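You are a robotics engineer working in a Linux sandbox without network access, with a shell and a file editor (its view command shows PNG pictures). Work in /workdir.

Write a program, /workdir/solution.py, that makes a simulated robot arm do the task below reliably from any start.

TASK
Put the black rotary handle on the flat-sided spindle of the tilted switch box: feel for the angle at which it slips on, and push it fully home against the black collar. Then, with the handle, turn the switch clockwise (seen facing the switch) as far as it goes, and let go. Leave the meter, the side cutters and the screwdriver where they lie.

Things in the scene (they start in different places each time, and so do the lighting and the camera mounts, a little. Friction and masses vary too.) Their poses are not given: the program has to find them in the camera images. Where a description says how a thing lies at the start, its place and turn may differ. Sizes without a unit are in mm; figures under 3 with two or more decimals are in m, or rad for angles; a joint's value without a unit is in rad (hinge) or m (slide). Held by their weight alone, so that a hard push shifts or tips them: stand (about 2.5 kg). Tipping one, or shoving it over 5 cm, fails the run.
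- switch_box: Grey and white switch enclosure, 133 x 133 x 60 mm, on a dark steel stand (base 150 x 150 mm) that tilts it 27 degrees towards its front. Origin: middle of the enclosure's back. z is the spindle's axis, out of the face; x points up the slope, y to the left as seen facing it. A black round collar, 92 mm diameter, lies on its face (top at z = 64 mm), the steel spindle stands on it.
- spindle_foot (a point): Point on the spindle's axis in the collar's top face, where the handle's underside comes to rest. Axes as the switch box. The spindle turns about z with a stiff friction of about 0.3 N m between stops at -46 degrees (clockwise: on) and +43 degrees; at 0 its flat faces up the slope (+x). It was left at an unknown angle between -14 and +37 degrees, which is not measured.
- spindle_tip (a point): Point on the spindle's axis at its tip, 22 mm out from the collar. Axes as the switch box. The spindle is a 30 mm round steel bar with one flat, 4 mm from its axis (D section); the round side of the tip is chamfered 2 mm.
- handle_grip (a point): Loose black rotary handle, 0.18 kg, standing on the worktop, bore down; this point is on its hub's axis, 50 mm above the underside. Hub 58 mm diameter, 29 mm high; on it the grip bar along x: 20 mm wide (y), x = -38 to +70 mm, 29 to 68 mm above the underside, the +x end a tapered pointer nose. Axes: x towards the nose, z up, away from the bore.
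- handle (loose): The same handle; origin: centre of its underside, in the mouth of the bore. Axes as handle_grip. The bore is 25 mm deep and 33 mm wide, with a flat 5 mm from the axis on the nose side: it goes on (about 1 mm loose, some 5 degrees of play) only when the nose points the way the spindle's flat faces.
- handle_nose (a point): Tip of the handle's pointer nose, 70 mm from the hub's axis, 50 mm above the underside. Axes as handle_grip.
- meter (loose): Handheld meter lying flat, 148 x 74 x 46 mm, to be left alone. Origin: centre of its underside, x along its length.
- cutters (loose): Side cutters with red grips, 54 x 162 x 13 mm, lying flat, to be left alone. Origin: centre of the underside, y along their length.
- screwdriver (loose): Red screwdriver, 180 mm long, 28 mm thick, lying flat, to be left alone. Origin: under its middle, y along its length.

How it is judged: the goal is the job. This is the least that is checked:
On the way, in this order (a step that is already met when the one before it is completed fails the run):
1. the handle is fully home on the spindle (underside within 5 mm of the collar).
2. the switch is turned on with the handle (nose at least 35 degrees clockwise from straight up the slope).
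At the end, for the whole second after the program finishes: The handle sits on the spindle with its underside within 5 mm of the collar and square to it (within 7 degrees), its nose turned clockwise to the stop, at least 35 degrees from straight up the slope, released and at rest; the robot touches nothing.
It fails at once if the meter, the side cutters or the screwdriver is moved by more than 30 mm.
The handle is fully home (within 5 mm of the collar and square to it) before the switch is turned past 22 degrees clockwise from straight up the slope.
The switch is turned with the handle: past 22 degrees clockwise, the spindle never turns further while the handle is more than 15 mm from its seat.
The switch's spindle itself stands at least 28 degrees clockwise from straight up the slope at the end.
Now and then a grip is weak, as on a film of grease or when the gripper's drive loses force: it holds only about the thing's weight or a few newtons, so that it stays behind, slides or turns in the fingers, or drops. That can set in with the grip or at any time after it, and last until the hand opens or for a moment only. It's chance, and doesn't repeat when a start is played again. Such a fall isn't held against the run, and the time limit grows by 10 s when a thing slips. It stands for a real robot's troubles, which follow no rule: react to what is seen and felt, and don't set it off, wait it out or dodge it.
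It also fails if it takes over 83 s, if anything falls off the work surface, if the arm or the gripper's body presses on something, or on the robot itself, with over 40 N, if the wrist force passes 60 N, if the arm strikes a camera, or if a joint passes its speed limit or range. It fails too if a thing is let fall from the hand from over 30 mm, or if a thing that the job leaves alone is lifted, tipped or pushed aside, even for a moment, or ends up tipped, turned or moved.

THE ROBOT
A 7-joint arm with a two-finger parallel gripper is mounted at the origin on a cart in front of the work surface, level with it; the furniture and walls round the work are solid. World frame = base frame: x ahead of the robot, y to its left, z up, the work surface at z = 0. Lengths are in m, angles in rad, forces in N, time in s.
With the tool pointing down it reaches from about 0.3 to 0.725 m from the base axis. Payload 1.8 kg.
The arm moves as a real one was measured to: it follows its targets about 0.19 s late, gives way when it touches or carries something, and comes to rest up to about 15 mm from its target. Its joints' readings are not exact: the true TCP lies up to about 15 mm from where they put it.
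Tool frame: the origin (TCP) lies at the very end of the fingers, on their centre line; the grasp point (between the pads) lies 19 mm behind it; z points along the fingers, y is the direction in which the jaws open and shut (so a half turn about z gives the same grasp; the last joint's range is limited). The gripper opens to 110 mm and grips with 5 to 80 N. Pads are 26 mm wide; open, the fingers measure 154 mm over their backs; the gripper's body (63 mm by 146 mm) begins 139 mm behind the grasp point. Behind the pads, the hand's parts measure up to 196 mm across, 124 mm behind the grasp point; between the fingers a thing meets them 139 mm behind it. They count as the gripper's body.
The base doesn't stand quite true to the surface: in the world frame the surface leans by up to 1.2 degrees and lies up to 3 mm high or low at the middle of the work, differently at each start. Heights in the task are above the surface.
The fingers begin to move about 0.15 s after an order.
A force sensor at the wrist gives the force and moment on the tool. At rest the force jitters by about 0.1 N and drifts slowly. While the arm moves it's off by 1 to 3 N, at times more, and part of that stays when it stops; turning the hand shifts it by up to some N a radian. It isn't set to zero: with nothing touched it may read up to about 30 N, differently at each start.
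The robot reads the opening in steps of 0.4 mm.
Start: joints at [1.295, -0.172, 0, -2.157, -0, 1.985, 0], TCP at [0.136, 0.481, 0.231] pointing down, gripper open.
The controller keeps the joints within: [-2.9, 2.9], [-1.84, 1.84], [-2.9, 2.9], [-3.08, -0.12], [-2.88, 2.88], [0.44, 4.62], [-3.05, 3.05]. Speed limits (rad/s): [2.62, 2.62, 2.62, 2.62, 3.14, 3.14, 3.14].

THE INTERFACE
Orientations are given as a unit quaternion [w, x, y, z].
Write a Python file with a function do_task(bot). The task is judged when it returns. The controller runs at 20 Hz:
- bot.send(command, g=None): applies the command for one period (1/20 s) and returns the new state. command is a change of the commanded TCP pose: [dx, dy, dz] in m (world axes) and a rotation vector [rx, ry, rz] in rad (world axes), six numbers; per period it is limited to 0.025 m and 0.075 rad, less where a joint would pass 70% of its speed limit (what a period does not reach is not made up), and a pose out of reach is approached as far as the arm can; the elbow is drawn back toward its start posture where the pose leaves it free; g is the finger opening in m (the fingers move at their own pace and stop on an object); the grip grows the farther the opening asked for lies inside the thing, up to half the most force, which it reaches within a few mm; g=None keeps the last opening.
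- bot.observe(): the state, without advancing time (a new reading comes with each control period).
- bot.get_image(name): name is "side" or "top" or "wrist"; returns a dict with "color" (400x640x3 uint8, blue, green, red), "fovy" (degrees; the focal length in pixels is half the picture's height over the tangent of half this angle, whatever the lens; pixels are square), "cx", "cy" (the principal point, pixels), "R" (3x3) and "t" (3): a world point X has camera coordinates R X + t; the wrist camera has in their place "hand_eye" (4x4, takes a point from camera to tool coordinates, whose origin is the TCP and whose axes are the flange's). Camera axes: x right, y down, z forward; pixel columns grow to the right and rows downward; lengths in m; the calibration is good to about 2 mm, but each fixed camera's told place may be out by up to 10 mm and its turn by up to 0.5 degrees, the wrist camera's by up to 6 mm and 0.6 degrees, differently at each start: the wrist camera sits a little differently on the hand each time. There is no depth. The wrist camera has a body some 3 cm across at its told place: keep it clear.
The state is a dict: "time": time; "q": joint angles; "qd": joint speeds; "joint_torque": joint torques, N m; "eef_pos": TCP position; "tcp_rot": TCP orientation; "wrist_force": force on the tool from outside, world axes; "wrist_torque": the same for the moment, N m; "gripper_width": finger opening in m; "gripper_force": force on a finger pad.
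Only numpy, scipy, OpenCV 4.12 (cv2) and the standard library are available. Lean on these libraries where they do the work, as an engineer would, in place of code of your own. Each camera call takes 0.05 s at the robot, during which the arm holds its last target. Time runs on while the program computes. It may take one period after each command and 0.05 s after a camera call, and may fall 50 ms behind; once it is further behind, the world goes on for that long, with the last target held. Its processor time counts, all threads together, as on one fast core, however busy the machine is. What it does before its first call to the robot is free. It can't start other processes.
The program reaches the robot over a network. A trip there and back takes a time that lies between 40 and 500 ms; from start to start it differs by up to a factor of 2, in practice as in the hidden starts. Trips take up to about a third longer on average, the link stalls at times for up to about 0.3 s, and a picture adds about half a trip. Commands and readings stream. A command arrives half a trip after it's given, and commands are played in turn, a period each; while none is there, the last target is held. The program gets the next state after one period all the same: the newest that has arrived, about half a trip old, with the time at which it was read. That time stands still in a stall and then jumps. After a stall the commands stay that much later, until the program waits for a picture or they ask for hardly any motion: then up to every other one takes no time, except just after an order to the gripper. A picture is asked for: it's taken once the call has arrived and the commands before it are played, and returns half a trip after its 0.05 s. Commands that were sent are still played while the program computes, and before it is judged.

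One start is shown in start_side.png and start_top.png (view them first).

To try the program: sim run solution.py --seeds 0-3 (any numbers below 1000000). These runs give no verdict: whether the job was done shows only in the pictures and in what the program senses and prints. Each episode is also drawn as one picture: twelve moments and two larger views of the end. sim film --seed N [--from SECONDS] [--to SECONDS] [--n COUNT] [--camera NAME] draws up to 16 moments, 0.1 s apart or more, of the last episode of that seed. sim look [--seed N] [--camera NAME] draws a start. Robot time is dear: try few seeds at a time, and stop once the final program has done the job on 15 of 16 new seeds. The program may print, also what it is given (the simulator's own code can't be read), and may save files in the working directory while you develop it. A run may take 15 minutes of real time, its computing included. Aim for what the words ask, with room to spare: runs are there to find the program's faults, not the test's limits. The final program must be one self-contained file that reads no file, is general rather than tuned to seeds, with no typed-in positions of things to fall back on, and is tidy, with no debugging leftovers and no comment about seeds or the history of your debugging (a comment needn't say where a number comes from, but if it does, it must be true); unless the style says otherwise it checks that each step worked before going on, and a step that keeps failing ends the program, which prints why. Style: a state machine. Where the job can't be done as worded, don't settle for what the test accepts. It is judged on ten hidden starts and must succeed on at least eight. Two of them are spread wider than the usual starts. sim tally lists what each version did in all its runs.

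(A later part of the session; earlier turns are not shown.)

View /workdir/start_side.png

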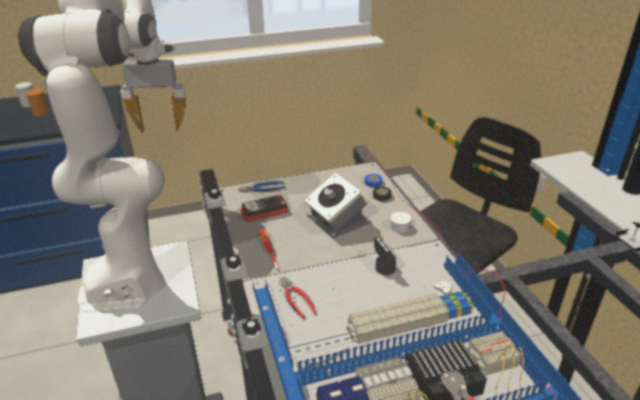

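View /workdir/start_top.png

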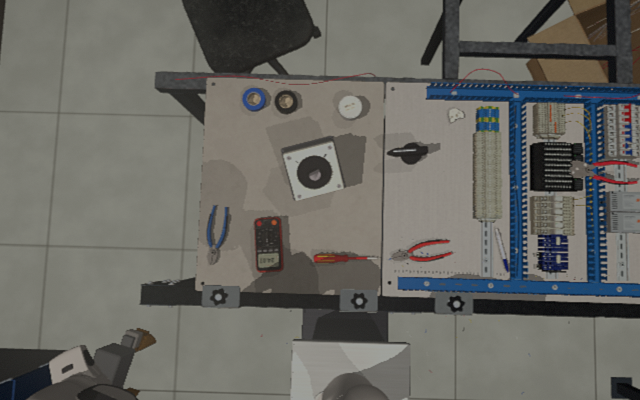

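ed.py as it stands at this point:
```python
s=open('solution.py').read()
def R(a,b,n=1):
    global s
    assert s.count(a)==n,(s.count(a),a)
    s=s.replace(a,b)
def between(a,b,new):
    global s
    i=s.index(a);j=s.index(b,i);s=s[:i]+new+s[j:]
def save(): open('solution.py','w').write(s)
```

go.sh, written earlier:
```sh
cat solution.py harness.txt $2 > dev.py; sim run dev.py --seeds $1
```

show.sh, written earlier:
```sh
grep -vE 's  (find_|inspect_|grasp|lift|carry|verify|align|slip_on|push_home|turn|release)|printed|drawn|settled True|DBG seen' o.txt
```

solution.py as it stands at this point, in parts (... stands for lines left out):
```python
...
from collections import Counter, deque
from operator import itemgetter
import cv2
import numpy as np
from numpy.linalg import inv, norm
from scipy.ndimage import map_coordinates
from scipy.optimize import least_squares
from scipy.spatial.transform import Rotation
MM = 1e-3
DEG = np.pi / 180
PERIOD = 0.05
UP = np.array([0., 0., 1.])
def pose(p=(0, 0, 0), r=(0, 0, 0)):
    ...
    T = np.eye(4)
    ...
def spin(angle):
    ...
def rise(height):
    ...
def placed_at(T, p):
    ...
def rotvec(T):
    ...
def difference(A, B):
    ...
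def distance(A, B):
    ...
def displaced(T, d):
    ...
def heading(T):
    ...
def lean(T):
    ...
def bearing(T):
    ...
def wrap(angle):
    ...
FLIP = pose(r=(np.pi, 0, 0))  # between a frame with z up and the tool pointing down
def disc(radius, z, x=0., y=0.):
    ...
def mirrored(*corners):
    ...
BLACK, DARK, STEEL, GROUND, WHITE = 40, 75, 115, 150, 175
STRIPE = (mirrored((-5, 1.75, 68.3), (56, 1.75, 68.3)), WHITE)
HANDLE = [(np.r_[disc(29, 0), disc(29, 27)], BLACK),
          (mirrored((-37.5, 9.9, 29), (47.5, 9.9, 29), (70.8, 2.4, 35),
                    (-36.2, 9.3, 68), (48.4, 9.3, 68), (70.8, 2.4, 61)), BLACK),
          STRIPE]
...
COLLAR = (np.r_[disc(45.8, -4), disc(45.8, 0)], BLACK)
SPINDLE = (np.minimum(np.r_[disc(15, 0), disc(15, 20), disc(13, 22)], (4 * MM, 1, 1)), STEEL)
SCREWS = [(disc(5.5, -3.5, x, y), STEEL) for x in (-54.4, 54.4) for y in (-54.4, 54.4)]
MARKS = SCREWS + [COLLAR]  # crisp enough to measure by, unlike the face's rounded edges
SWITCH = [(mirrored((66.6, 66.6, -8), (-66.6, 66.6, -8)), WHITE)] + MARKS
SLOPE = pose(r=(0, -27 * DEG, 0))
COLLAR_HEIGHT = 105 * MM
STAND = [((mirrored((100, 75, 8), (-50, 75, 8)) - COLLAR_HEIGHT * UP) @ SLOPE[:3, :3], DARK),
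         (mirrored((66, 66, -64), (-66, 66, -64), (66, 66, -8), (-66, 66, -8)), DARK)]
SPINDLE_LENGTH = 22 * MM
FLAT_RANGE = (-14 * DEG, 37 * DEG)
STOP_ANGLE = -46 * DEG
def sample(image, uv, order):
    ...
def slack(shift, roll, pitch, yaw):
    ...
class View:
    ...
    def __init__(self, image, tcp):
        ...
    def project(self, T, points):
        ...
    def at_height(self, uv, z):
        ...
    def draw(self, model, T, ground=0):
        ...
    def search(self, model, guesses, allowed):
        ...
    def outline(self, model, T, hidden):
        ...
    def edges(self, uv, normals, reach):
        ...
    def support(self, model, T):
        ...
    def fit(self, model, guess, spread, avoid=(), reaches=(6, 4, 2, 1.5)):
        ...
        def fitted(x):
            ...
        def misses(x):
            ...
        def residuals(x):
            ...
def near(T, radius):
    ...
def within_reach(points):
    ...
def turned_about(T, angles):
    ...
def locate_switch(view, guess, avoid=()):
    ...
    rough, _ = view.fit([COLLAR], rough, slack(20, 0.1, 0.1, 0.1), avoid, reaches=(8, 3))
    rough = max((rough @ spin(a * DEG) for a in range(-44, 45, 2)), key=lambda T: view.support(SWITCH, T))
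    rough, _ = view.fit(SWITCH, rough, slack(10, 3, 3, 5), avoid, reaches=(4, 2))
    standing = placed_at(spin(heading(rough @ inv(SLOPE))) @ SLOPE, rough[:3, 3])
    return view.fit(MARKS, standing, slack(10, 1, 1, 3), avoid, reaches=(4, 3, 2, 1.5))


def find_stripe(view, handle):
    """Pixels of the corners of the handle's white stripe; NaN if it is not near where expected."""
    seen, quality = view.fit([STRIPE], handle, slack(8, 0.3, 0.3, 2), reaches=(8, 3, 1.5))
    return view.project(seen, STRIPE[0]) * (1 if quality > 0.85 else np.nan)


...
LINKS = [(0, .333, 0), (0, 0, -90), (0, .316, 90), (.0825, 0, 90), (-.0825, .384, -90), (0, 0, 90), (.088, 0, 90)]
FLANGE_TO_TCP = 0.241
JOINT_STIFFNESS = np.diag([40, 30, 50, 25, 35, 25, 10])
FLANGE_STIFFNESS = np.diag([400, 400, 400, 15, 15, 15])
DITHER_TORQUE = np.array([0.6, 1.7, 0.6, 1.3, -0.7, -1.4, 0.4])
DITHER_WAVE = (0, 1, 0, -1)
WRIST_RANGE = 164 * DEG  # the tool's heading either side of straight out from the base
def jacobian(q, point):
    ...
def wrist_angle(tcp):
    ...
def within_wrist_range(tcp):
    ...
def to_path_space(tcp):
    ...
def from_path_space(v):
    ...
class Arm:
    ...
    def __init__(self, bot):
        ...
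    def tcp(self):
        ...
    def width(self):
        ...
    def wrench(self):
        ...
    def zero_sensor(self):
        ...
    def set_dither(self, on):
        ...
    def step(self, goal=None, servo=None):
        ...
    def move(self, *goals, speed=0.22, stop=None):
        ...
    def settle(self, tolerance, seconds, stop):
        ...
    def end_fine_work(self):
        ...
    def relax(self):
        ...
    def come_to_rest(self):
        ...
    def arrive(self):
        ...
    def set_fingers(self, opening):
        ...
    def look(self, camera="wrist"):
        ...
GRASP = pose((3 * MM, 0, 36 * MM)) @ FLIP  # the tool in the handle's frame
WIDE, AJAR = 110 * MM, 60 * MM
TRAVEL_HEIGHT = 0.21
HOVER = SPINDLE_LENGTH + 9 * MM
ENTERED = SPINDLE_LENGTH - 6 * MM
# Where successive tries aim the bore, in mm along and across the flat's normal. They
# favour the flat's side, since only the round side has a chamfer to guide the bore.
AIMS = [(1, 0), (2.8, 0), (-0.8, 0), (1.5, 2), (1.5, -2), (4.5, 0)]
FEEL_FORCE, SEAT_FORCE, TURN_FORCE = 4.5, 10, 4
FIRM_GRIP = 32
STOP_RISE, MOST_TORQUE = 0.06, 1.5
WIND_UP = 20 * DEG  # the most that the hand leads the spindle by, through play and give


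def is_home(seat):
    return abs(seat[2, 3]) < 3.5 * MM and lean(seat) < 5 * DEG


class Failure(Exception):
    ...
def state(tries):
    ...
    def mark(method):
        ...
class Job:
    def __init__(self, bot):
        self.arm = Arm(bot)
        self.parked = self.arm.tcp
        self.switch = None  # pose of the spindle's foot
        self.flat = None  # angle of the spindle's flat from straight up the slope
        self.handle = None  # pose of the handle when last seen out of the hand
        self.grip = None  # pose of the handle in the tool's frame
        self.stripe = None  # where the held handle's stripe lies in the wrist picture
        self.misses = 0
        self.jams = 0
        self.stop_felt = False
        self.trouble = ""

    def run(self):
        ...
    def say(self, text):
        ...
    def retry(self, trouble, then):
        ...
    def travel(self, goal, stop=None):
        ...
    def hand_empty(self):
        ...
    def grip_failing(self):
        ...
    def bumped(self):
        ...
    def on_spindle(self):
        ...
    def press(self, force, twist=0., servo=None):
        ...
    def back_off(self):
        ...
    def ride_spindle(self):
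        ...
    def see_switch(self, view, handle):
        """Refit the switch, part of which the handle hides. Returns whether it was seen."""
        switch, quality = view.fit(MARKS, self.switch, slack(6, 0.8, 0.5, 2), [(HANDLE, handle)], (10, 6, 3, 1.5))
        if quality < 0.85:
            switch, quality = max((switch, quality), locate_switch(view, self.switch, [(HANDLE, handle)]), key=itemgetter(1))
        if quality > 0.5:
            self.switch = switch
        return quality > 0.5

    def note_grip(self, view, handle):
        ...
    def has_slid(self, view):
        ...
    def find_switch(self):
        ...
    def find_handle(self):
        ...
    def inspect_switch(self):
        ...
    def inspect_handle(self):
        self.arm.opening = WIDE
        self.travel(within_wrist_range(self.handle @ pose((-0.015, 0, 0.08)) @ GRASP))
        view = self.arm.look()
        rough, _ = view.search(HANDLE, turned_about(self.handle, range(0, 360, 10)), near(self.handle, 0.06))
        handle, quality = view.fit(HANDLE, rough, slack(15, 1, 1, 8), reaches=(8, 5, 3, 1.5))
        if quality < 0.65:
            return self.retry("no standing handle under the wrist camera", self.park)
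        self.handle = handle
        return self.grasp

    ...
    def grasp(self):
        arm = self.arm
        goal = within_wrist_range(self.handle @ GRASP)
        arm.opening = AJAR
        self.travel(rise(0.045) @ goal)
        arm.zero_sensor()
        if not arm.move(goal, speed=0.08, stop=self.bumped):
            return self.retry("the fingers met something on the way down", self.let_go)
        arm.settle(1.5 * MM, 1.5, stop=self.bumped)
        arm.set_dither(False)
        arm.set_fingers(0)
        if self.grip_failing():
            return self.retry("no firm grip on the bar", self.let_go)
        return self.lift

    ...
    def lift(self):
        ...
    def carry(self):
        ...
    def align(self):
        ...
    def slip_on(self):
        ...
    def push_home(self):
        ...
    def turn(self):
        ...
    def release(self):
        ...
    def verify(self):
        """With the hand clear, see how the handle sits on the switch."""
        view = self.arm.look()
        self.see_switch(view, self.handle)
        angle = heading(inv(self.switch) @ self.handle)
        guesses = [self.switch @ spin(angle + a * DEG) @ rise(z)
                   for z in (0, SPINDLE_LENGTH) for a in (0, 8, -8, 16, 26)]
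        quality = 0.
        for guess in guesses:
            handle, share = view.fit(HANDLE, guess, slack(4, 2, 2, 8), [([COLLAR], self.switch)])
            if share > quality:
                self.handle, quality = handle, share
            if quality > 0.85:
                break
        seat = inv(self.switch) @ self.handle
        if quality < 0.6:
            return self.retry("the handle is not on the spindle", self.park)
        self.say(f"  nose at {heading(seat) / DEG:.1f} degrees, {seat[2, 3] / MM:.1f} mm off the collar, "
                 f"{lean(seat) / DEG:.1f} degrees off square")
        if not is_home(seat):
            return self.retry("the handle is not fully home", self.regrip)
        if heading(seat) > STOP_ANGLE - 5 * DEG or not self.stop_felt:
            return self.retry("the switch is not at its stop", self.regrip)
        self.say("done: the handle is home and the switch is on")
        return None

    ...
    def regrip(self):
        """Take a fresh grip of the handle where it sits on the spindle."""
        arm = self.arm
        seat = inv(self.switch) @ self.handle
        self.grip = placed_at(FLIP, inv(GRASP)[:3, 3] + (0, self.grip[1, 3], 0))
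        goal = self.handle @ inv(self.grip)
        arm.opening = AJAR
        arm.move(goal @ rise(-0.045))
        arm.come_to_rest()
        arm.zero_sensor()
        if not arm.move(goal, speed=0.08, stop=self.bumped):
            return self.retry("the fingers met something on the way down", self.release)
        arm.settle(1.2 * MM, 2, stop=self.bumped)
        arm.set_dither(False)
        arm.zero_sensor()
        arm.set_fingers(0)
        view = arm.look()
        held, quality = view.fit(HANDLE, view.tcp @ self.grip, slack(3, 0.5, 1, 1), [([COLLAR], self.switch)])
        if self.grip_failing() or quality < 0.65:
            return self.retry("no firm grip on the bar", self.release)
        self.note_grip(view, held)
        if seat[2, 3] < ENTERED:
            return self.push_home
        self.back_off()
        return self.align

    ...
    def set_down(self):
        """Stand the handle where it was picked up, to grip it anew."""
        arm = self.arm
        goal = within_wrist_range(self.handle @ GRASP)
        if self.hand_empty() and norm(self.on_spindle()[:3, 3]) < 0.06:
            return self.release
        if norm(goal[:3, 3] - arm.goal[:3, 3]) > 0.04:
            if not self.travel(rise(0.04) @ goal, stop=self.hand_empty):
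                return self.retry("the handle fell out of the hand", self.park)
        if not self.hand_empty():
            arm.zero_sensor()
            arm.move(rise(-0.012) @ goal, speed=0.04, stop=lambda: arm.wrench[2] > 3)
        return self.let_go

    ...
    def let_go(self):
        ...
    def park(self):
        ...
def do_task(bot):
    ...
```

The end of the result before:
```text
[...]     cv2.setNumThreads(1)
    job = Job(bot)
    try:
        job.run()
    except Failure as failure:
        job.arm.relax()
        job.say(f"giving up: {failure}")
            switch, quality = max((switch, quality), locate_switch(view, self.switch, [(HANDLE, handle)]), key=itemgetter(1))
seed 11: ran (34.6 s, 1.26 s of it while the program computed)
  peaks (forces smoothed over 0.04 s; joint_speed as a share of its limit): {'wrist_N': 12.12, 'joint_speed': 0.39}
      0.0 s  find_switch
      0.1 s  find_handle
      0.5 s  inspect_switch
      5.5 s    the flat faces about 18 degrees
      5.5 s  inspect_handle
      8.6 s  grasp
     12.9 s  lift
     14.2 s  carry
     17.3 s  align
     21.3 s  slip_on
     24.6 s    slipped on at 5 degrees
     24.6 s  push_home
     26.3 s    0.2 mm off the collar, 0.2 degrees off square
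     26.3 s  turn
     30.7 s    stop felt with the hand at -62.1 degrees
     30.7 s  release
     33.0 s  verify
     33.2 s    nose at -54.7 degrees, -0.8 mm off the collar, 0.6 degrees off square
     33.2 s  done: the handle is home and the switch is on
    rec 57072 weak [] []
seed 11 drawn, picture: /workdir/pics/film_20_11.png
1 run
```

```bash
cd /workdir; python3 - <<'E'
from ed import *
between("        switch, quality = view.fit(MARKS, self.switch","        if quality > 0.5:",'''        avoid = [(HANDLE, handle)]
        switch, quality = view.fit(MARKS, self.switch, slack(6, 0.8, 0.5, 2), avoid, reaches=(10, 6, 3, 1.5))
        if quality < 0.85:
            switch, quality = max((switch, quality), locate_switch(view, self.switch, avoid), key=itemgetter(1))
''')
R('''        self.grip = None  #''','''        self.standing = None  # pose in which it last stood on the bench
        self.grip = None  #''')
R('''        if quality < 0.65:
            return self.retry("no standing handle under the wrist camera", self.park)
        self.handle = handle
''','''        if quality < 0.65 or abs(handle[2, 3]) > 30 * MM:
            return self.retry("the handle is not seen standing upright on the bench", self.park)
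        self.handle = self.standing = handle
''')
R('''        goal = within_wrist_range(self.handle @ GRASP)
        if self.hand_empty()''','''        goal = within_wrist_range(self.standing @ GRASP)
        if self.hand_empty()''')
R("    return abs(seat[2, 3]) < 3.5 * MM and",'''    """Whether a handle with this pose in the switch's frame sits square against the collar."""
    return abs(seat[2, 3]) < 3.5 * MM and norm(seat[:2, 3]) < 7 * MM and''')
R("= 4.5, 10, 4\nFIRM_GRIP = 32\nSTOP_RISE, MOST_TORQUE = 0.06, 1.5","= 4.5, 10, 4  # N along the spindle\nFIRM_GRIP = 32  # N on a pad\nSTOP_RISE, MOST_TORQUE = 0.06, 1.5  # N m about the spindle")
save()
E
sim run solution.py --seeds 100-107 > o.txt; sh show.sh; grep drawn o.txt | head -1
```

```text
seed 100: ran (32.85 s, 1.26 s of it while the program computed)
  peaks (forces smoothed over 0.04 s; joint_speed as a share of its limit): {'wrist_N': 8.42, 'joint_speed': 0.35}
      5.7 s    the flat faces about -5 degrees
     23.2 s    slipped on at -5 degrees
     25.1 s    0.4 mm off the collar, 0.3 degrees off square
     29.1 s    stop felt with the hand at -62.2 degrees
     31.5 s    nose at -56.0 degrees, -0.2 mm off the collar, 0.5 degrees off square
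     31.5 s  done: the handle is home and the switch is on
seed 101: ran (53.13 s, 2.19 s of it while the program computed)
  peaks (forces smoothed over 0.04 s; joint_speed as a share of its limit): {'wrist_N': 10.42, 'joint_speed': 0.29}
      4.3 s    the flat faces about -1 degrees
     25.2 s    slipped on at -1 degrees
     26.7 s    -0.5 mm off the collar, 0.4 degrees off square
     29.5 s    stop felt with the hand at -54.1 degrees
     32.1 s    nose at -47.5 degrees, -1.4 mm off the collar, 1.0 degrees off square
     32.1 s    trouble: the switch is not at its stop
     32.1 s  regrip
     38.0 s    trouble: the handle slipped in the fingers while it was pushed
     40.2 s    nose at -46.9 degrees, -2.5 mm off the collar, 1.5 degrees off square
     40.2 s    trouble: the switch is not at its stop
     40.2 s  regrip
     46.0 s    0.5 mm off the collar, 1.3 degrees off square
     49.4 s    stop felt with the hand at -66.1 degrees
     51.6 s    nose at -54.9 degrees, -0.7 mm off the collar, 1.1 degrees off square
     51.6 s  done: the handle is home and the switch is on
seed 102: ran (52.08 s, 1.45 s of it while the program computed)
  peaks (forces smoothed over 0.04 s; joint_speed as a share of its limit): {'wrist_N': 14.82, 'joint_speed': 0.44}
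      5.6 s    the flat faces about -1 degrees
     15.2 s    trouble: the handle did not come up firmly with the hand
     15.2 s  set_down
     16.3 s  let_go
     32.9 s    slipped on at -1 degrees
     34.8 s    -0.6 mm off the collar, 0.0 degrees off square
     39.6 s    stop felt with the hand at -65.3 degrees
     42.2 s    nose at -55.0 degrees, 0.1 mm off the collar, 7.4 degrees off square
     42.2 s    trouble: the handle is not fully home
     42.2 s  regrip
     47.9 s    1.6 mm off the collar, 8.1 degrees off square
     47.9 s    trouble: the handle did not go fully home
     48.4 s    1.5 mm off the collar, 8.5 degrees off square
     48.4 s    trouble: the handle did not go fully home
     50.8 s    nose at -53.6 degrees, 0.7 mm off the collar, 1.9 degrees off square
     50.8 s  done: the handle is home and the switch is on
seed 103: ran (35.69 s, 1.65 s of it while the program computed)
  peaks (forces smoothed over 0.04 s; joint_speed as a share of its limit): {'wrist_N': 8.27, 'joint_speed': 0.32}
      4.8 s    the flat faces about 9 degrees
     25.3 s    slipped on at 9 degrees
     27.2 s    1.1 mm off the collar, 0.6 degrees off square
     32.0 s    stop felt with the hand at -62.9 degrees
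     34.4 s    nose at -54.4 degrees, -0.0 mm off the collar, 0.4 degrees off square
     34.4 s  done: the handle is home and the switch is on
seed 104: ran (34.08 s, 1.24 s of it while the program computed)
  peaks (forces smoothed over 0.04 s; joint_speed as a share of its limit): {'wrist_N': 8.78, 'joint_speed': 0.31}
      5.6 s    the flat faces about 28 degrees
     23.1 s    slipped on at 28 degrees
     25.1 s    0.3 mm off the collar, 0.2 degrees off square
     30.3 s    stop felt with the hand at -62.0 degrees
     32.7 s    nose at -54.4 degrees, -0.6 mm off the collar, 0.6 degrees off square
     32.7 s  done: the handle is home and the switch is on
seed 105: ran (33.16 s, 1.25 s of it while the program computed)
  peaks (forces smoothed over 0.04 s; joint_speed as a share of its limit): {'wrist_N': 8.9, 'joint_speed': 0.3}
      5.5 s    the flat faces about 0 degrees
     23.5 s    slipped on at 0 degrees
     25.3 s    0.6 mm off the collar, 0.5 degrees off square
     29.4 s    stop felt with the hand at -61.4 degrees
     31.8 s    nose at -55.5 degrees, 0.1 mm off the collar, 0.3 degrees off square
     31.8 s  done: the handle is home and the switch is on
seed 106: ran (34.53 s, 1.79 s of it while the program computed)
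  peaks (forces smoothed over 0.04 s; joint_speed as a share of its limit): {'wrist_N': 8.36, 'joint_speed': 0.22}
      5.2 s    the flat faces about -12 degrees
     24.3 s    slipped on at -12 degrees
     26.1 s    0.6 mm off the collar, 0.7 degrees off square
     30.6 s    stop felt with the hand at -63.9 degrees
     33.1 s    nose at -54.0 degrees, 0.8 mm off the collar, 0.2 degrees off square
     33.1 s  done: the handle is home and the switch is on
seed 107: ran (45.82 s, 1.97 s of it while the program computed)
  peaks (forces smoothed over 0.04 s; joint_speed as a share of its limit): {'wrist_N': 9.54, 'joint_speed': 0.55}
      6.1 s    the flat faces about 27 degrees
     25.7 s    slipped on at 27 degrees
     28.2 s    trouble: the handle slipped in the fingers while it was pushed
     30.6 s    nose at 29.2 degrees, -0.0 mm off the collar, 0.9 degrees off square
     30.6 s    trouble: the switch is not at its stop
     30.6 s  regrip
     36.8 s    1.0 mm off the collar, 1.3 degrees off square
     42.0 s    stop felt with the hand at -61.5 degrees
     44.3 s    nose at -54.1 degrees, -0.7 mm off the collar, 1.1 degrees off square
     44.3 s  done: the handle is home and the switch is on
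8 run
seed 100 drawn, picture: /workdir/pics/film_28_100.png
```

```bash
cd /workdir; sim film --seed 102 --from 35 --to 51 --n 12 --camera wrist; cp $(ls -t pics/part* | head -1) m.png; sh go.sh 102 | grep -E "off square|trouble|rec|felt|ran"
```

View /workdir/m.png

```text
picture: /workdir/pics/part_1_102.png
seed 102: ran (35.41 s, 1.26 s of it while the program computed)
     26.9 s    0.3 mm off the collar, 0.1 degrees off square
     31.5 s    stop felt with the hand at -64.0 degrees
     34.0 s    nose at -54.1 degrees, -0.8 mm off the collar, 0.8 degrees off square
    rec 74309 weak [] []
```

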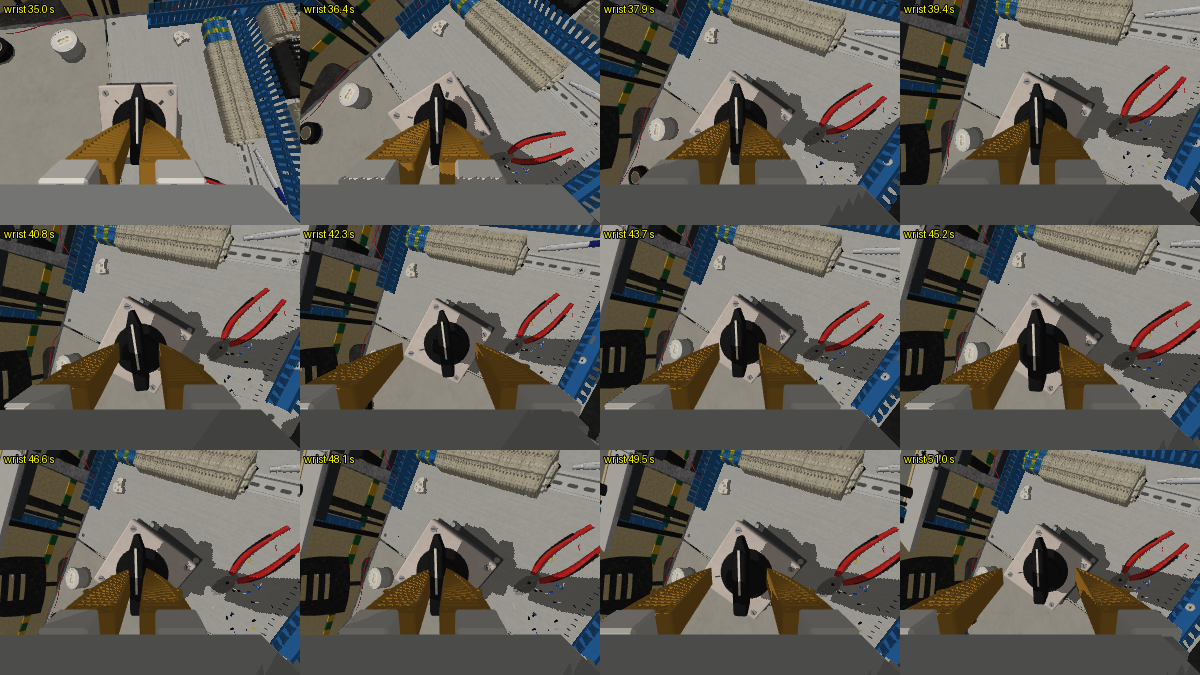

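```bash
cd /workdir; cat > ev2.py <<'E'
import pickle,kin,glob
from solution import *
np.set_printoptions(precision=1,suppress=True,linewidth=220)
out=[]
for f in sorted(glob.glob('data/r*.pkl')):
    log,ims=pickle.load(open(f,'rb'))
    nm,im,st,S,G,H=ims[-1]
    if norm((inv(S)@H)[:3,3])>.03: continue
    v=View(im,kin.pose(st));S1,q=v.fit(MARKS,S,slack(6,.8,.5,2),[(HANDLE,H)],(10,6,3,1.5));S2,q2=locate_switch(v,S,[(HANDLE,H)])
    print(f[5:-4],'sw q %.2f %.2f'%(q,q2),difference(S1,S2)/slack(1,1,1,1),end=' ');S=S1 if q>.85 or q>q2 else S2
    a=heading(inv(S)@H)
    for sl in (slack(4,2,2,8),slack(3,.7,.7,8),np.r_[1,1,4,1,1,8]*slack(1,1,1,1)):
        r=[]
        for da in (-6,-3,0,4,8):
            h,q=v.fit(HANDLE,S@spin(a+da*DEG),sl,[([COLLAR],S)]);h=inv(S)@h;r.append((q*100,h[2,3]*1e3,lean(h)/DEG))
        r=np.array(r);print('|',r[:,0].min().round(),np.abs(r).max(0),end='')
    print()
    if '74309' in f: cv2.imwrite('m.png',cv2.resize(im['color'][110:310,200:400],None,fx=4,fy=4,interpolation=cv2.INTER_CUBIC))
E
python3 ev2.py
```

View /workdir/m.png

```text
r12641 sw q 0.96 0.96 [-0.  -0.  -0.1  0.2 -0.4  0.1] | 21.0 [94.4 15.4  2.7]| 21.0 [95.4 10.2  1. ]| 17.0 [95.2  1.5  1.1]
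r15545 sw q 0.76 0.77 [ 0.   0.1 -0.3  0.3 -0.4  0. ] | 0.0 [95.3 20.   5. ]| 0.0 [96.3  1.1  1.1]| 0.0 [95.3  1.   1.5]
r24344 sw q 0.96 0.97 [ 0.2 -0.  -0.4  0.4 -0.4  0.3] | 23.0 [95.6 20.1  1.7]| 20.0 [93.8  8.3  0.7]| 18.0 [93.8  7.9  2.1]
r32003 sw q 0.97 0.97 [ 0.  -0.  -0.1  0.2 -0.1  0.1] | 60.0 [96.2  6.6  1.3]| 58.0 [94.3  6.9  0.8]| 58.0 [94.2  7.4  1.9]
r32409 sw q 0.79 0.88 [-0.7 -0.5  1.6  0.  -0.6 -0.2] | 0.0 [94.4  2.3  1.8]| 0.0 [94.4  1.3  0.7]| 0.0 [94.4  1.5  1. ]
r45888 sw q 0.81 0.87 [-0.3 -0.1  0.7 -0.2  0.1 -0.1] | 21.0 [96.2  4.3  2.6]| 21.0 [95.2  1.8  0.6]| 24.0 [95.2  1.7  1.4]
r4690 sw q 0.86 0.89 [-0.3 -0.1  0.6 -0.1  0.1 -0.1] | 48.0 [95.2  6.3  0.8]| 46.0 [95.2  4.6  0.6]| 49.0 [95.2  0.5  1. ]
r47394 sw q 0.74 0.70 [ 1.6  0.9 -4.1  0.1 -1.1  0.3] | 45.0 [95.5 10.8  5.1]| 24.0 [95.5  7.5  0.5]| 27.0 [95.5  7.3  2.5]
r57072 sw q 0.92 0.95 [-0.1  0.   0.1 -0.2 -0.3 -0.1] | 23.0 [95.1 10.2  7.7]| 21.0 [95.   8.6  0.4]| 22.0 [95.   1.8  2.1]
r57809 sw q 0.98 0.97 [ 0.1 -0.   0.   0.2  0.4  0.1] | 57.0 [94.2  2.4  1.1]| 26.0 [95.   2.   0.5]| 31.0 [94.   2.7  0.8]
r72389 sw q 0.97 0.98 [-0.  -0.  -0.1  0.1 -0.5  0.1] | 52.0 [95.2  3.8  0.9]| 53.0 [94.2  4.4  0.6]| 53.0 [94.3  4.   2.4]
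r74309 sw q 0.89 0.91 [-0.1 -0.1  0.3 -0.1  0.  -0.1] | 15.0 [94.1  0.9  7.5]| 13.0 [94.1  0.7  0.4]| 0.0 [94.1  0.8  2.2]
r81374 sw q 0.93 0.90 [ 0.  -0.1 -0.1  0.5 -0.2  0.2] | 21.0 [93.3  4.8  1. ]| 21.0 [93.3  0.6  0.6]| 16.0 [93.3  6.3  0.8]
```

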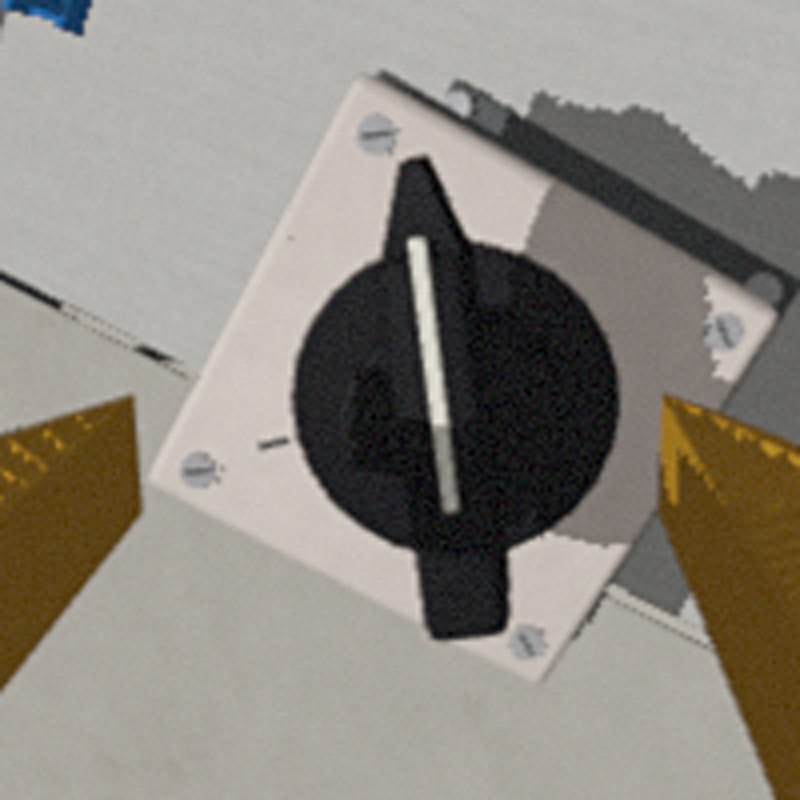

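```bash
cd /workdir; python3 - <<'E'
from ed import *
R('''def find_stripe''','''def locate_mounted_handle(view, switch, angle):
    """The pose of the handle on the spindle, near the given angle, and the quality of the fit."""
    spread = np.r_[1.2 * MM, 1.2 * MM, 6 * MM, 1 * DEG, 1 * DEG, 4 * DEG]
    fits = []
    for height in np.linspace(0, SPINDLE_LENGTH, 3):
        guesses = (switch @ spin(angle + a * DEG) @ rise(height) for a in np.arange(-15, 30, 1.5))
        guess = max(guesses, key=lambda T: view.support(HANDLE[1:], T))
        fits.append(view.fit(HANDLE, guess, spread, [([COLLAR], switch)]))
    return max(fits, key=itemgetter(1))


def find_stripe''')
between("        self.see_switch(view, self.handle)\n","        seat = inv(self.switch) @ self.handle\n        if quality",'''        if not self.see_switch(view, self.handle):
            return self.retry("the switch can't be made out behind the handle", self.verify)
        self.handle, quality = locate_mounted_handle(view, self.switch, heading(inv(self.switch) @ self.handle))
''')
R("        goal = self.handle @ inv(self.grip)\n","        goal = self.switch @ placed_at(spin(heading(seat)), seat[:3, 3]) @ inv(self.grip)\n")
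R("        if quality < 0.85:\n","        if quality < 0.75:\n")
save()
E
cat > ev3.py <<'E'
import pickle,kin,glob,time
from solution import *
np.set_printoptions(precision=1,suppress=True,linewidth=220)
for f in sorted(glob.glob('data/r*.pkl')):
    log,ims=pickle.load(open(f,'rb'))
    for nm,im,st,S,G,H in ims:
        if G is None or nm!='wrist' or st['gripper_width']<.07 or norm((inv(S)@H)[:3,3])>.03: continue
        v=View(im,kin.pose(st));j=Job.__new__(Job);j.switch=S;ok=j.see_switch(v,H);S=j.switch;r=[];t=time.process_time()
        for da in (0,-4.3,5.1):
            h,q=locate_mounted_handle(v,S,heading(inv(S)@H)+da*DEG);h=inv(S)@h;r.append(np.r_[q*100,h[2,3]*1e3,lean(h)/DEG,heading(h)/DEG])
        print(f[5:-4],ok,*r,round((time.process_time()-t)/3,2))
E
python3 ev3.py
```

```text
r12641 True [ 94.3   0.2   0.5 -53.2] [ 94.4   0.3   0.6 -53.2] [ 94.4   0.3   0.6 -53.2] 0.08
r15545 True [ 95.3   0.4   1.  -54.7] [ 95.3   0.7   0.9 -54.7] [ 95.3   0.4   1.  -54.7] 0.08
r24344 True [ 96.2   0.5   0.7 -54. ] [ 96.2   0.5   0.7 -54. ] [ 96.2   0.5   0.7 -54. ] 0.08
r24344 True [ 93.9   0.3   1.  -56.1] [ 93.9   0.6   1.  -56.1] [ 93.9   0.3   1.  -56.1] 0.08
r24344 True [ 96.4   0.1   0.8 -54.2] [ 96.4   0.1   0.8 -54.2] [ 96.4   0.1   0.8 -54.2] 0.08
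r24344 True [ 95.5   1.    0.8 -54. ] [ 95.5   1.    0.8 -54. ] [ 95.5   0.7   0.8 -54. ] 0.08
r24344 True [ 94.7   0.8   0.8 -53.5] [ 94.7   1.2   0.7 -53.5] [ 93.8   0.8   0.8 -53.5] 0.08
r32003 True [ 96.2   0.5   0.6 -55.9] [ 96.2   0.5   0.6 -55.9] [ 96.2   0.4   0.6 -55.9] 0.08
r32003 True [ 95.1   0.3   0.7 -57.1] [ 95.1   0.3   0.7 -57.1] [ 95.1   0.1   0.7 -57.1] 0.08
r32003 True [ 90.6   0.4   0.5 -58.2] [ 90.7  -0.3   0.4 -58.2] [ 90.6   0.    0.4 -58.2] 0.08
r32003 True [ 93.3  -0.1   0.4 -56.5] [ 93.3  -0.1   0.4 -56.5] [ 93.3  -0.1   0.4 -56.5] 0.08
r32003 True [ 94.3   0.    0.4 -57.3] [ 94.3  -0.    0.4 -57.3] [ 94.3  -0.    0.4 -57.3] 0.08
r32409 True [ 94.3  -3.    0.7 -54.7] [ 94.3  -3.    0.7 -54.7] [ 94.3  -2.9   0.7 -54.7] 0.08
r45888 True [ 95.1  -0.6   1.1 -54.6] [ 96.1  -0.7   1.  -54.6] [ 95.1  -0.7   1.1 -54.6] 0.08
r4690 True [95.   0.6  0.5 13.6] [95.   0.6  0.5 13.6] [96.   1.   0.3 13.6] 0.08
r4690 True [ 95.2   0.    0.8 -55.2] [ 95.2  -0.4   0.8 -55.2] [ 95.2  -0.4   0.8 -55.2] 0.08
r47394 True [91.7  0.8  0.4 -7.9] [91.7  0.7  0.4 -7.9] [91.7  1.   0.4 -7.9] 0.08
r47394 True [89.1 -1.2  0.6 -7.8] [89.1 -1.2  0.6 -7.8] [87.1 -1.   0.6 -7.8] 0.08
r47394 True [96.2  1.6  0.6 -7.9] [96.2  1.7  0.6 -7.9] [96.2  1.6  0.6 -7.9] 0.08
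r47394 True [ 95.5   0.3   0.6 -56. ] [ 95.5   0.3   0.6 -56. ] [ 95.5   0.4   0.6 -56. ] 0.08
r57072 True [ 95.   -0.8   0.6 -54.7] [ 95.   -0.8   0.6 -54.7] [ 95.   -0.8   0.6 -54.7] 0.08
r57809 True [ 92.2  -0.3   0.8 -56.9] [ 93.2  -0.3   0.8 -56.9] [ 93.2  -0.3   0.8 -56.9] 0.09
r72389 True [ 94.2  -0.    0.7 -56.3] [ 94.2  -0.    0.7 -56.3] [ 94.2  -0.    0.8 -56.3] 0.08
r74309 True [ 94.1  -0.9   0.6 -54.1] [ 94.2  -0.6   0.6 -54.1] [ 94.1  -0.9   0.6 -54.1] 0.08
r81374 True [ 93.3   0.5   0.7 -53.9] [ 93.3   0.5   0.7 -53.9] [ 93.3   0.5   0.7 -53.9] 0.08
```

```bash
cd /workdir; python3 - <<'E'
from ed import *
R("abs(seat[2, 3]) < 3.5 * MM","-6 * MM < seat[2, 3] < 3.5 * MM")
save()
E
sim run solution.py --seeds 200-207 > o.txt; cp o.txt final1.txt; sh show.sh
```

```text
seed 200: ran (34.2 s, 1.42 s of it while the program computed)
  peaks (forces smoothed over 0.04 s; joint_speed as a share of its limit): {'wrist_N': 7.69, 'joint_speed': 0.29}
      5.7 s    the flat faces about 4 degrees
     23.7 s    slipped on at 4 degrees
     25.6 s    1.1 mm off the collar, 0.2 degrees off square
     29.9 s    stop felt with the hand at -61.8 degrees
     32.8 s    nose at -57.1 degrees, 0.3 mm off the collar, 0.6 degrees off square
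     32.8 s  done: the handle is home and the switch is on
seed 201: ran (38.25 s, 1.63 s of it while the program computed)
  peaks (forces smoothed over 0.04 s; joint_speed as a share of its limit): {'wrist_N': 9.7, 'joint_speed': 0.32}
      6.0 s    the flat faces about 35 degrees
     27.6 s    slipped on at 35 degrees
     29.1 s    1.9 mm off the collar, 1.6 degrees off square
     34.4 s    stop felt with the hand at -61.6 degrees
     36.8 s    nose at -54.3 degrees, -1.1 mm off the collar, 1.1 degrees off square
     36.8 s  done: the handle is home and the switch is on
seed 202: ran (40.7 s, 1.62 s of it while the program computed)
  peaks (forces smoothed over 0.04 s; joint_speed as a share of its limit): {'wrist_N': 9.74, 'joint_speed': 0.33}
      5.9 s    the flat faces about 33 degrees
     13.1 s    trouble: no firm grip on the bar
     13.1 s  let_go
     29.6 s    slipped on at 33 degrees
     31.4 s    0.0 mm off the collar, 0.8 degrees off square
     36.7 s    stop felt with the hand at -61.9 degrees
     39.3 s    nose at -55.1 degrees, -0.1 mm off the collar, 0.6 degrees off square
     39.3 s  done: the handle is home and the switch is on
seed 203: ran (39.81 s, 1.36 s of it while the program computed)
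  peaks (forces smoothed over 0.04 s; joint_speed as a share of its limit): {'wrist_N': 10.29, 'joint_speed': 0.34}
      5.9 s    the flat faces about 31 degrees
     29.0 s    slipped on at 31 degrees
     30.7 s    -0.4 mm off the collar, 0.1 degrees off square
     36.0 s    stop felt with the hand at -61.9 degrees
     38.4 s    nose at -56.1 degrees, -0.9 mm off the collar, 0.5 degrees off square
     38.4 s  done: the handle is home and the switch is on
seed 204: ran (33.59 s, 1.64 s of it while the program computed)
  peaks (forces smoothed over 0.04 s; joint_speed as a share of its limit): {'wrist_N': 7.66, 'joint_speed': 0.45}
      5.9 s    the flat faces about 24 degrees
     23.3 s    slipped on at 24 degrees
     24.9 s    0.9 mm off the collar, 0.5 degrees off square
     29.8 s    stop felt with the hand at -62.2 degrees
     32.2 s    nose at -55.2 degrees, -1.7 mm off the collar, 0.4 degrees off square
     32.2 s  done: the handle is home and the switch is on
seed 205: ran (34.7 s, 1.49 s of it while the program computed)
  peaks (forces smoothed over 0.04 s; joint_speed as a share of its limit): {'wrist_N': 10.1, 'joint_speed': 0.41}
      6.1 s    the flat faces about 35 degrees
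     23.5 s    slipped on at 35 degrees
     25.2 s    1.3 mm off the collar, 1.1 degrees off square
     30.9 s    stop felt with the hand at -62.4 degrees
     33.3 s    nose at -54.2 degrees, -0.6 mm off the collar, 0.2 degrees off square
     33.3 s  done: the handle is home and the switch is on
seed 206: ran (41.22 s, 1.62 s of it while the program computed)
  peaks (forces smoothed over 0.04 s; joint_speed as a share of its limit): {'wrist_N': 9.24, 'joint_speed': 0.33}
      6.1 s    the flat faces about 30 degrees
     28.2 s    slipped on at 30 degrees
     30.2 s    1.5 mm off the collar, 3.3 degrees off square
     37.3 s    stop felt with the hand at -69.9 degrees
     39.6 s    nose at -54.0 degrees, -2.0 mm off the collar, 0.2 degrees off square
     39.6 s  done: the handle is home and the switch is on
seed 207: ran (39.53 s, 1.52 s of it while the program computed)
  peaks (forces smoothed over 0.04 s; joint_speed as a share of its limit): {'wrist_N': 9.0, 'joint_speed': 0.49}
      6.1 s    the flat faces about 37 degrees
     27.6 s    slipped on at 37 degrees
     29.6 s    -1.6 mm off the collar, 0.2 degrees off square
     35.2 s    stop felt with the hand at -61.9 degrees
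     38.1 s    nose at -55.6 degrees, -0.3 mm off the collar, 1.0 degrees off square
     38.1 s  done: the handle is home and the switch is on
8 run
```

```bash
cd /workdir; sim run solution.py --seeds 208-215 > o.txt; cp o.txt final2.txt; sh show.sh; python3 - <<'E'
import re,cv2,numpy as np
f=re.findall(r'picture: (\S+)',open('final1.txt').read()+open('final2.txt').read())
I=[]
for x in f:
    i=cv2.imread(x)[675:];t=np.hstack([i[90:370,190:410],i[70:350,790:1070]]);cv2.putText(t,x[-7:-4],(3,18),0,.6,(0,255,255),2);I.append(t)
cv2.imwrite('m.png',np.vstack([np.hstack(I[i:i+4]) for i in range(0,16,4)]))
E
sim tally | tail -8
```

View /workdir/m.png

```text
seed 208: ran (32.47 s, 1.38 s of it while the program computed)
  peaks (forces smoothed over 0.04 s; joint_speed as a share of its limit): {'wrist_N': 9.62, 'joint_speed': 0.48}
      5.7 s    the flat faces about -7 degrees
     22.8 s    slipped on at -7 degrees
     24.6 s    -0.5 mm off the collar, 0.2 degrees off square
     28.5 s    stop felt with the hand at -61.5 degrees
     31.1 s    nose at -55.9 degrees, 0.1 mm off the collar, 0.3 degrees off square
     31.1 s  done: the handle is home and the switch is on
seed 209: ran (32.92 s, 1.39 s of it while the program computed)
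  peaks (forces smoothed over 0.04 s; joint_speed as a share of its limit): {'wrist_N': 10.3, 'joint_speed': 0.6}
      4.3 s    the flat faces about 3 degrees
     22.6 s    slipped on at 3 degrees
     24.4 s    0.3 mm off the collar, 0.4 degrees off square
     28.9 s    stop felt with the hand at -62.5 degrees
     31.5 s    nose at -54.2 degrees, -0.2 mm off the collar, 0.6 degrees off square
     31.5 s  done: the handle is home and the switch is on
seed 210: ran (38.36 s, 2.08 s of it while the program computed)
  peaks (forces smoothed over 0.04 s; joint_speed as a share of its limit): {'wrist_N': 11.98, 'joint_speed': 0.32}
      4.4 s    the flat faces about 20 degrees
     27.9 s    slipped on at 20 degrees
     29.4 s    0.4 mm off the collar, 2.5 degrees off square
     34.1 s    stop felt with the hand at -60.6 degrees
     36.8 s    nose at -53.8 degrees, -1.1 mm off the collar, 0.1 degrees off square
     36.8 s  done: the handle is home and the switch is on
seed 211: ran (38.4 s, 1.37 s of it while the program computed)
  peaks (forces smoothed over 0.04 s; joint_speed as a share of its limit): {'wrist_N': 9.96, 'joint_speed': 0.35}
      6.4 s    the flat faces about 18 degrees
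     27.4 s    slipped on at 18 degrees
     29.4 s    -0.4 mm off the collar, 0.7 degrees off square
     34.2 s    stop felt with the hand at -62.3 degrees
     37.0 s    nose at -54.6 degrees, -1.4 mm off the collar, 0.3 degrees off square
     37.0 s  done: the handle is home and the switch is on
seed 212: ran (44.53 s, 1.43 s of it while the program computed)
  peaks (forces smoothed over 0.04 s; joint_speed as a share of its limit): {'wrist_N': 13.15, 'joint_speed': 0.32}
      4.6 s    the flat faces about 24 degrees
     23.8 s    slipped on at 24 degrees
     27.2 s    trouble: the handle slipped in the fingers while it was pushed
     29.7 s    nose at 24.5 degrees, 0.5 mm off the collar, 0.6 degrees off square
     29.7 s    trouble: the switch is not at its stop
     29.7 s  regrip
     35.5 s    0.2 mm off the collar, 0.4 degrees off square
     40.6 s    stop felt with the hand at -62.3 degrees
     43.1 s    nose at -55.2 degrees, 0.1 mm off the collar, 0.9 degrees off square
     43.1 s  done: the handle is home and the switch is on
seed 213: ran (31.6 s, 1.67 s of it while the program computed)
  peaks (forces smoothed over 0.04 s; joint_speed as a share of its limit): {'wrist_N': 9.21, 'joint_speed': 0.36}
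      4.4 s    the flat faces about -12 degrees
     22.4 s    slipped on at -12 degrees
     24.1 s    -0.3 mm off the collar, 0.6 degrees off square
     27.6 s    stop felt with the hand at -61.3 degrees
     30.0 s    nose at -54.6 degrees, -0.1 mm off the collar, 0.7 degrees off square
     30.0 s  done: the handle is home and the switch is on
seed 214: ran (37.57 s, 1.38 s of it while the program computed)
  peaks (forces smoothed over 0.04 s; joint_speed as a share of its limit): {'wrist_N': 10.75, 'joint_speed': 0.26}
      6.3 s    the flat faces about 21 degrees
     26.4 s    slipped on at 21 degrees
     28.3 s    0.4 mm off the collar, 0.4 degrees off square
     33.4 s    stop felt with the hand at -62.5 degrees
     36.1 s    nose at -55.8 degrees, -1.8 mm off the collar, 0.6 degrees off square
     36.1 s  done: the handle is home and the switch is on
seed 215: ran (35.69 s, 1.4 s of it while the program computed)
  peaks (forces smoothed over 0.04 s; joint_speed as a share of its limit): {'wrist_N': 8.2, 'joint_speed': 0.46}
      6.2 s    the flat faces about 3 degrees
     25.0 s    slipped on at 3 degrees
     27.1 s    0.3 mm off the collar, 0.3 degrees off square
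     31.5 s    stop felt with the hand at -61.9 degrees
     34.3 s    nose at -54.8 degrees, -0.4 mm off the collar, 0.6 degrees off square
     34.3 s  done: the handle is home and the switch is on
8 run
version 7, dev.py: 1 runs, on seeds 11; peak wrist force 10 N, highest fall 0 mm, largest shift of a thing to be left alone 0 mm
version 8, dev.py: 1 runs, on seeds 12; peak wrist force 8 N, highest fall 0 mm, largest shift of a thing to be left alone 0 mm
version 9, dev.py: 1 runs, on seeds 13; peak wrist force 4 N, highest fall 101 mm, largest shift of a thing to be left alone 0 mm
version 10, dev.py: 1 runs, on seeds 14; peak wrist force 4 N, highest fall 28 mm, largest shift of a thing to be left alone 0 mm
version 11, dev.py: 1 runs, on seeds 11; peak wrist force 12 N, highest fall 0 mm, largest shift of a thing to be left alone 0 mm
version 12, solution.py: 8 runs, on seeds 100-107; peak wrist force 15 N, highest fall 0 mm, largest shift of a thing to be left alone 0 mm
version 13, dev.py: 1 runs, on seeds 102; peak wrist force 8 N, highest fall 0 mm, largest shift of a thing to be left alone 0 mm
version 14, solution.py as it stands: 16 runs, on seeds 200-215; peak wrist force 13 N, highest fall 0 mm, largest shift of a thing to be left alone 0 mm
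```

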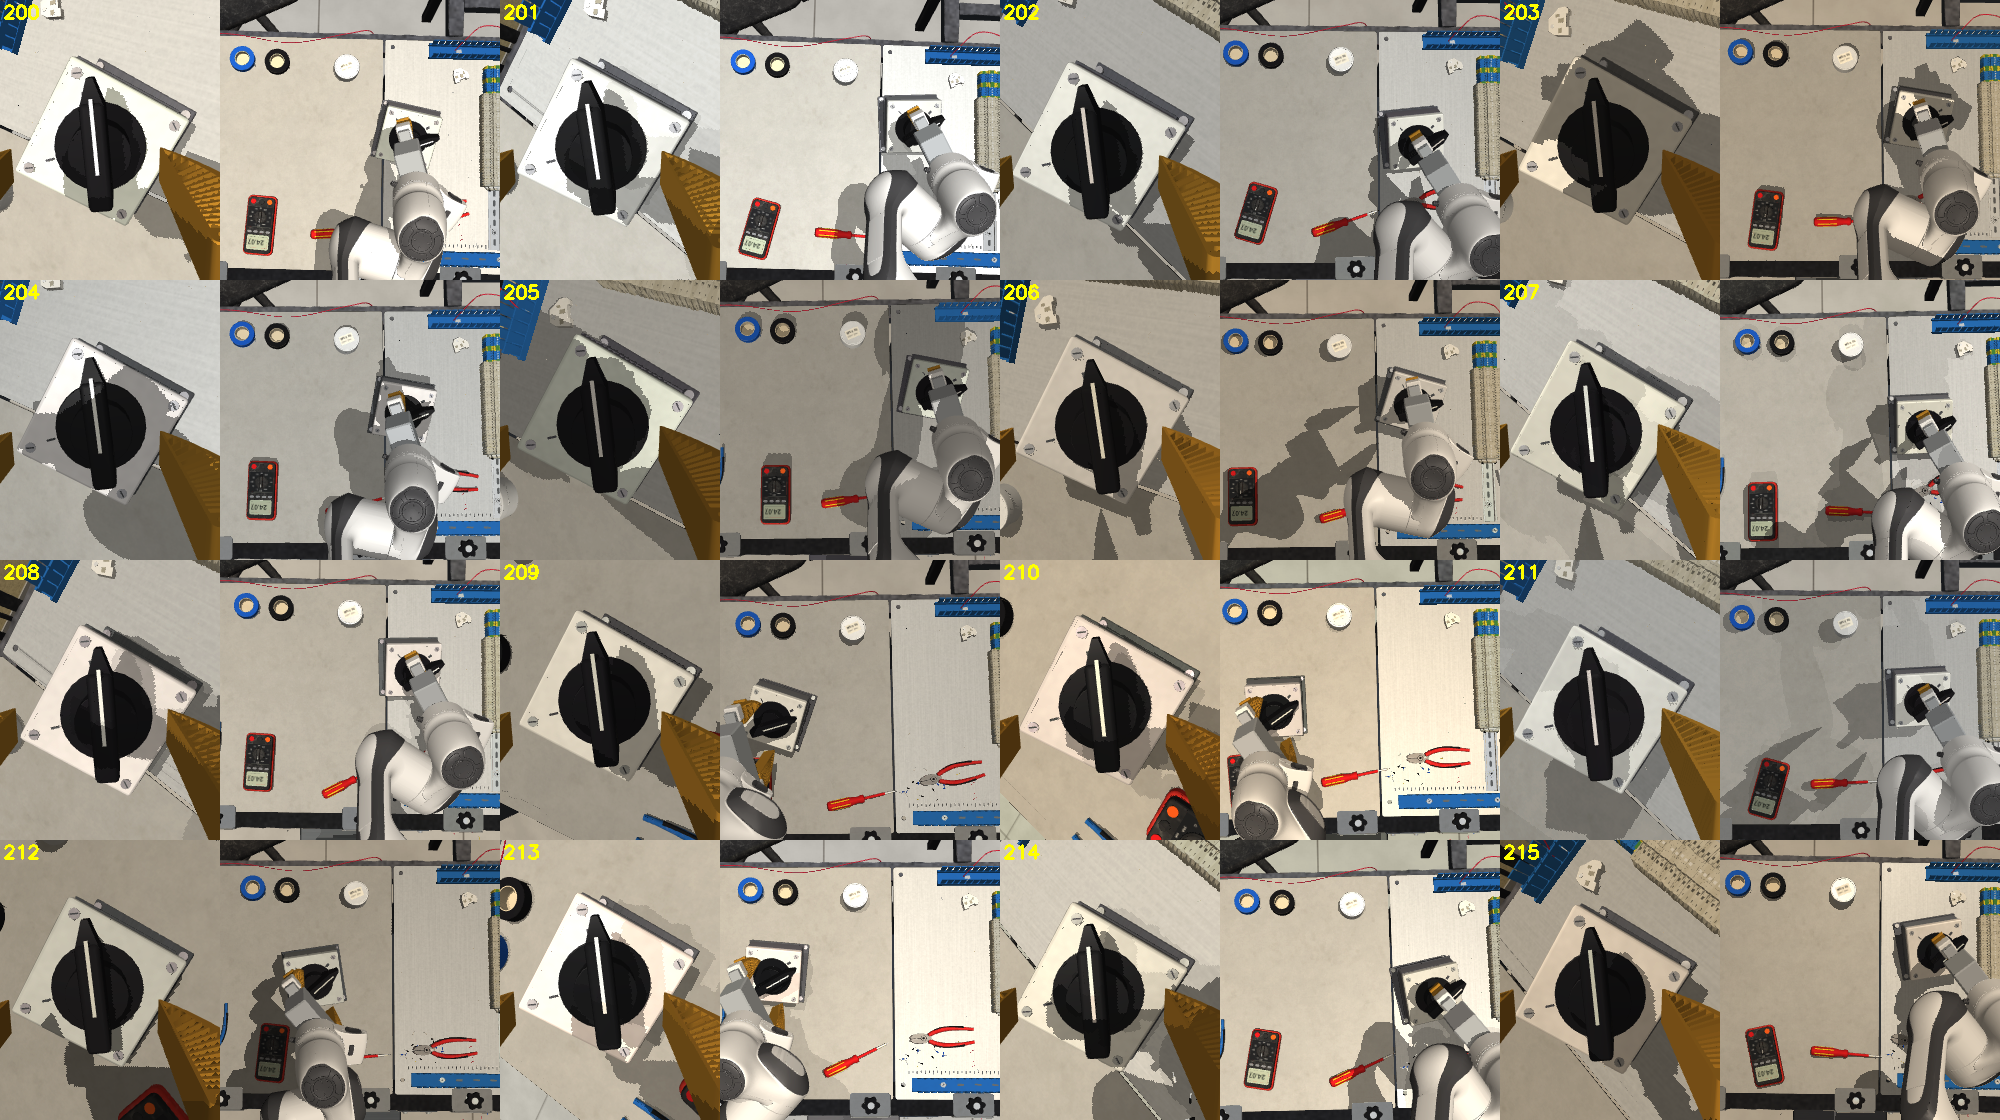

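```bash
cd /workdir; grep -niE "dbg|seed|open\(|pickle|debug" solution.py; awk 'length>120' solution.py; wc -l solution.py; sim tally | head -6; mkdir -p dev; mv p0.py p1.py p2.py kin.py plot.py vis.py cal.py t_top.py tr.py ed.py ev*.py dev.py *.txt *.sh m.png m2.png data dev/; ls
```

```text
895 solution.py
versions 1-2: 2 runs
version 3, p2.py: 1 runs, on seeds 1; peak wrist force 5 N, highest fall 0 mm, largest shift of a thing to be left alone 0 mm
version 4, dev.py: 2 runs, on seeds 1-2; peak wrist force 15 N, highest fall 0 mm, largest shift of a thing to be left alone 0 mm
version 5, dev.py: 4 runs, on seeds 2-5; peak wrist force 12 N, highest fall 0 mm, largest shift of a thing to be left alone 0 mm
version 6, dev.py: 6 runs, on seeds 5-10; peak wrist force 16 N, highest fall 0 mm, largest shift of a thing to be left alone 0 mm
version 7, dev.py: 1 runs, on seeds 11; peak wrist force 10 N, highest fall 0 mm, largest shift of a thing to be left alone 0 mm
dev
pics
solution.py
start_side.png
start_top.png
```

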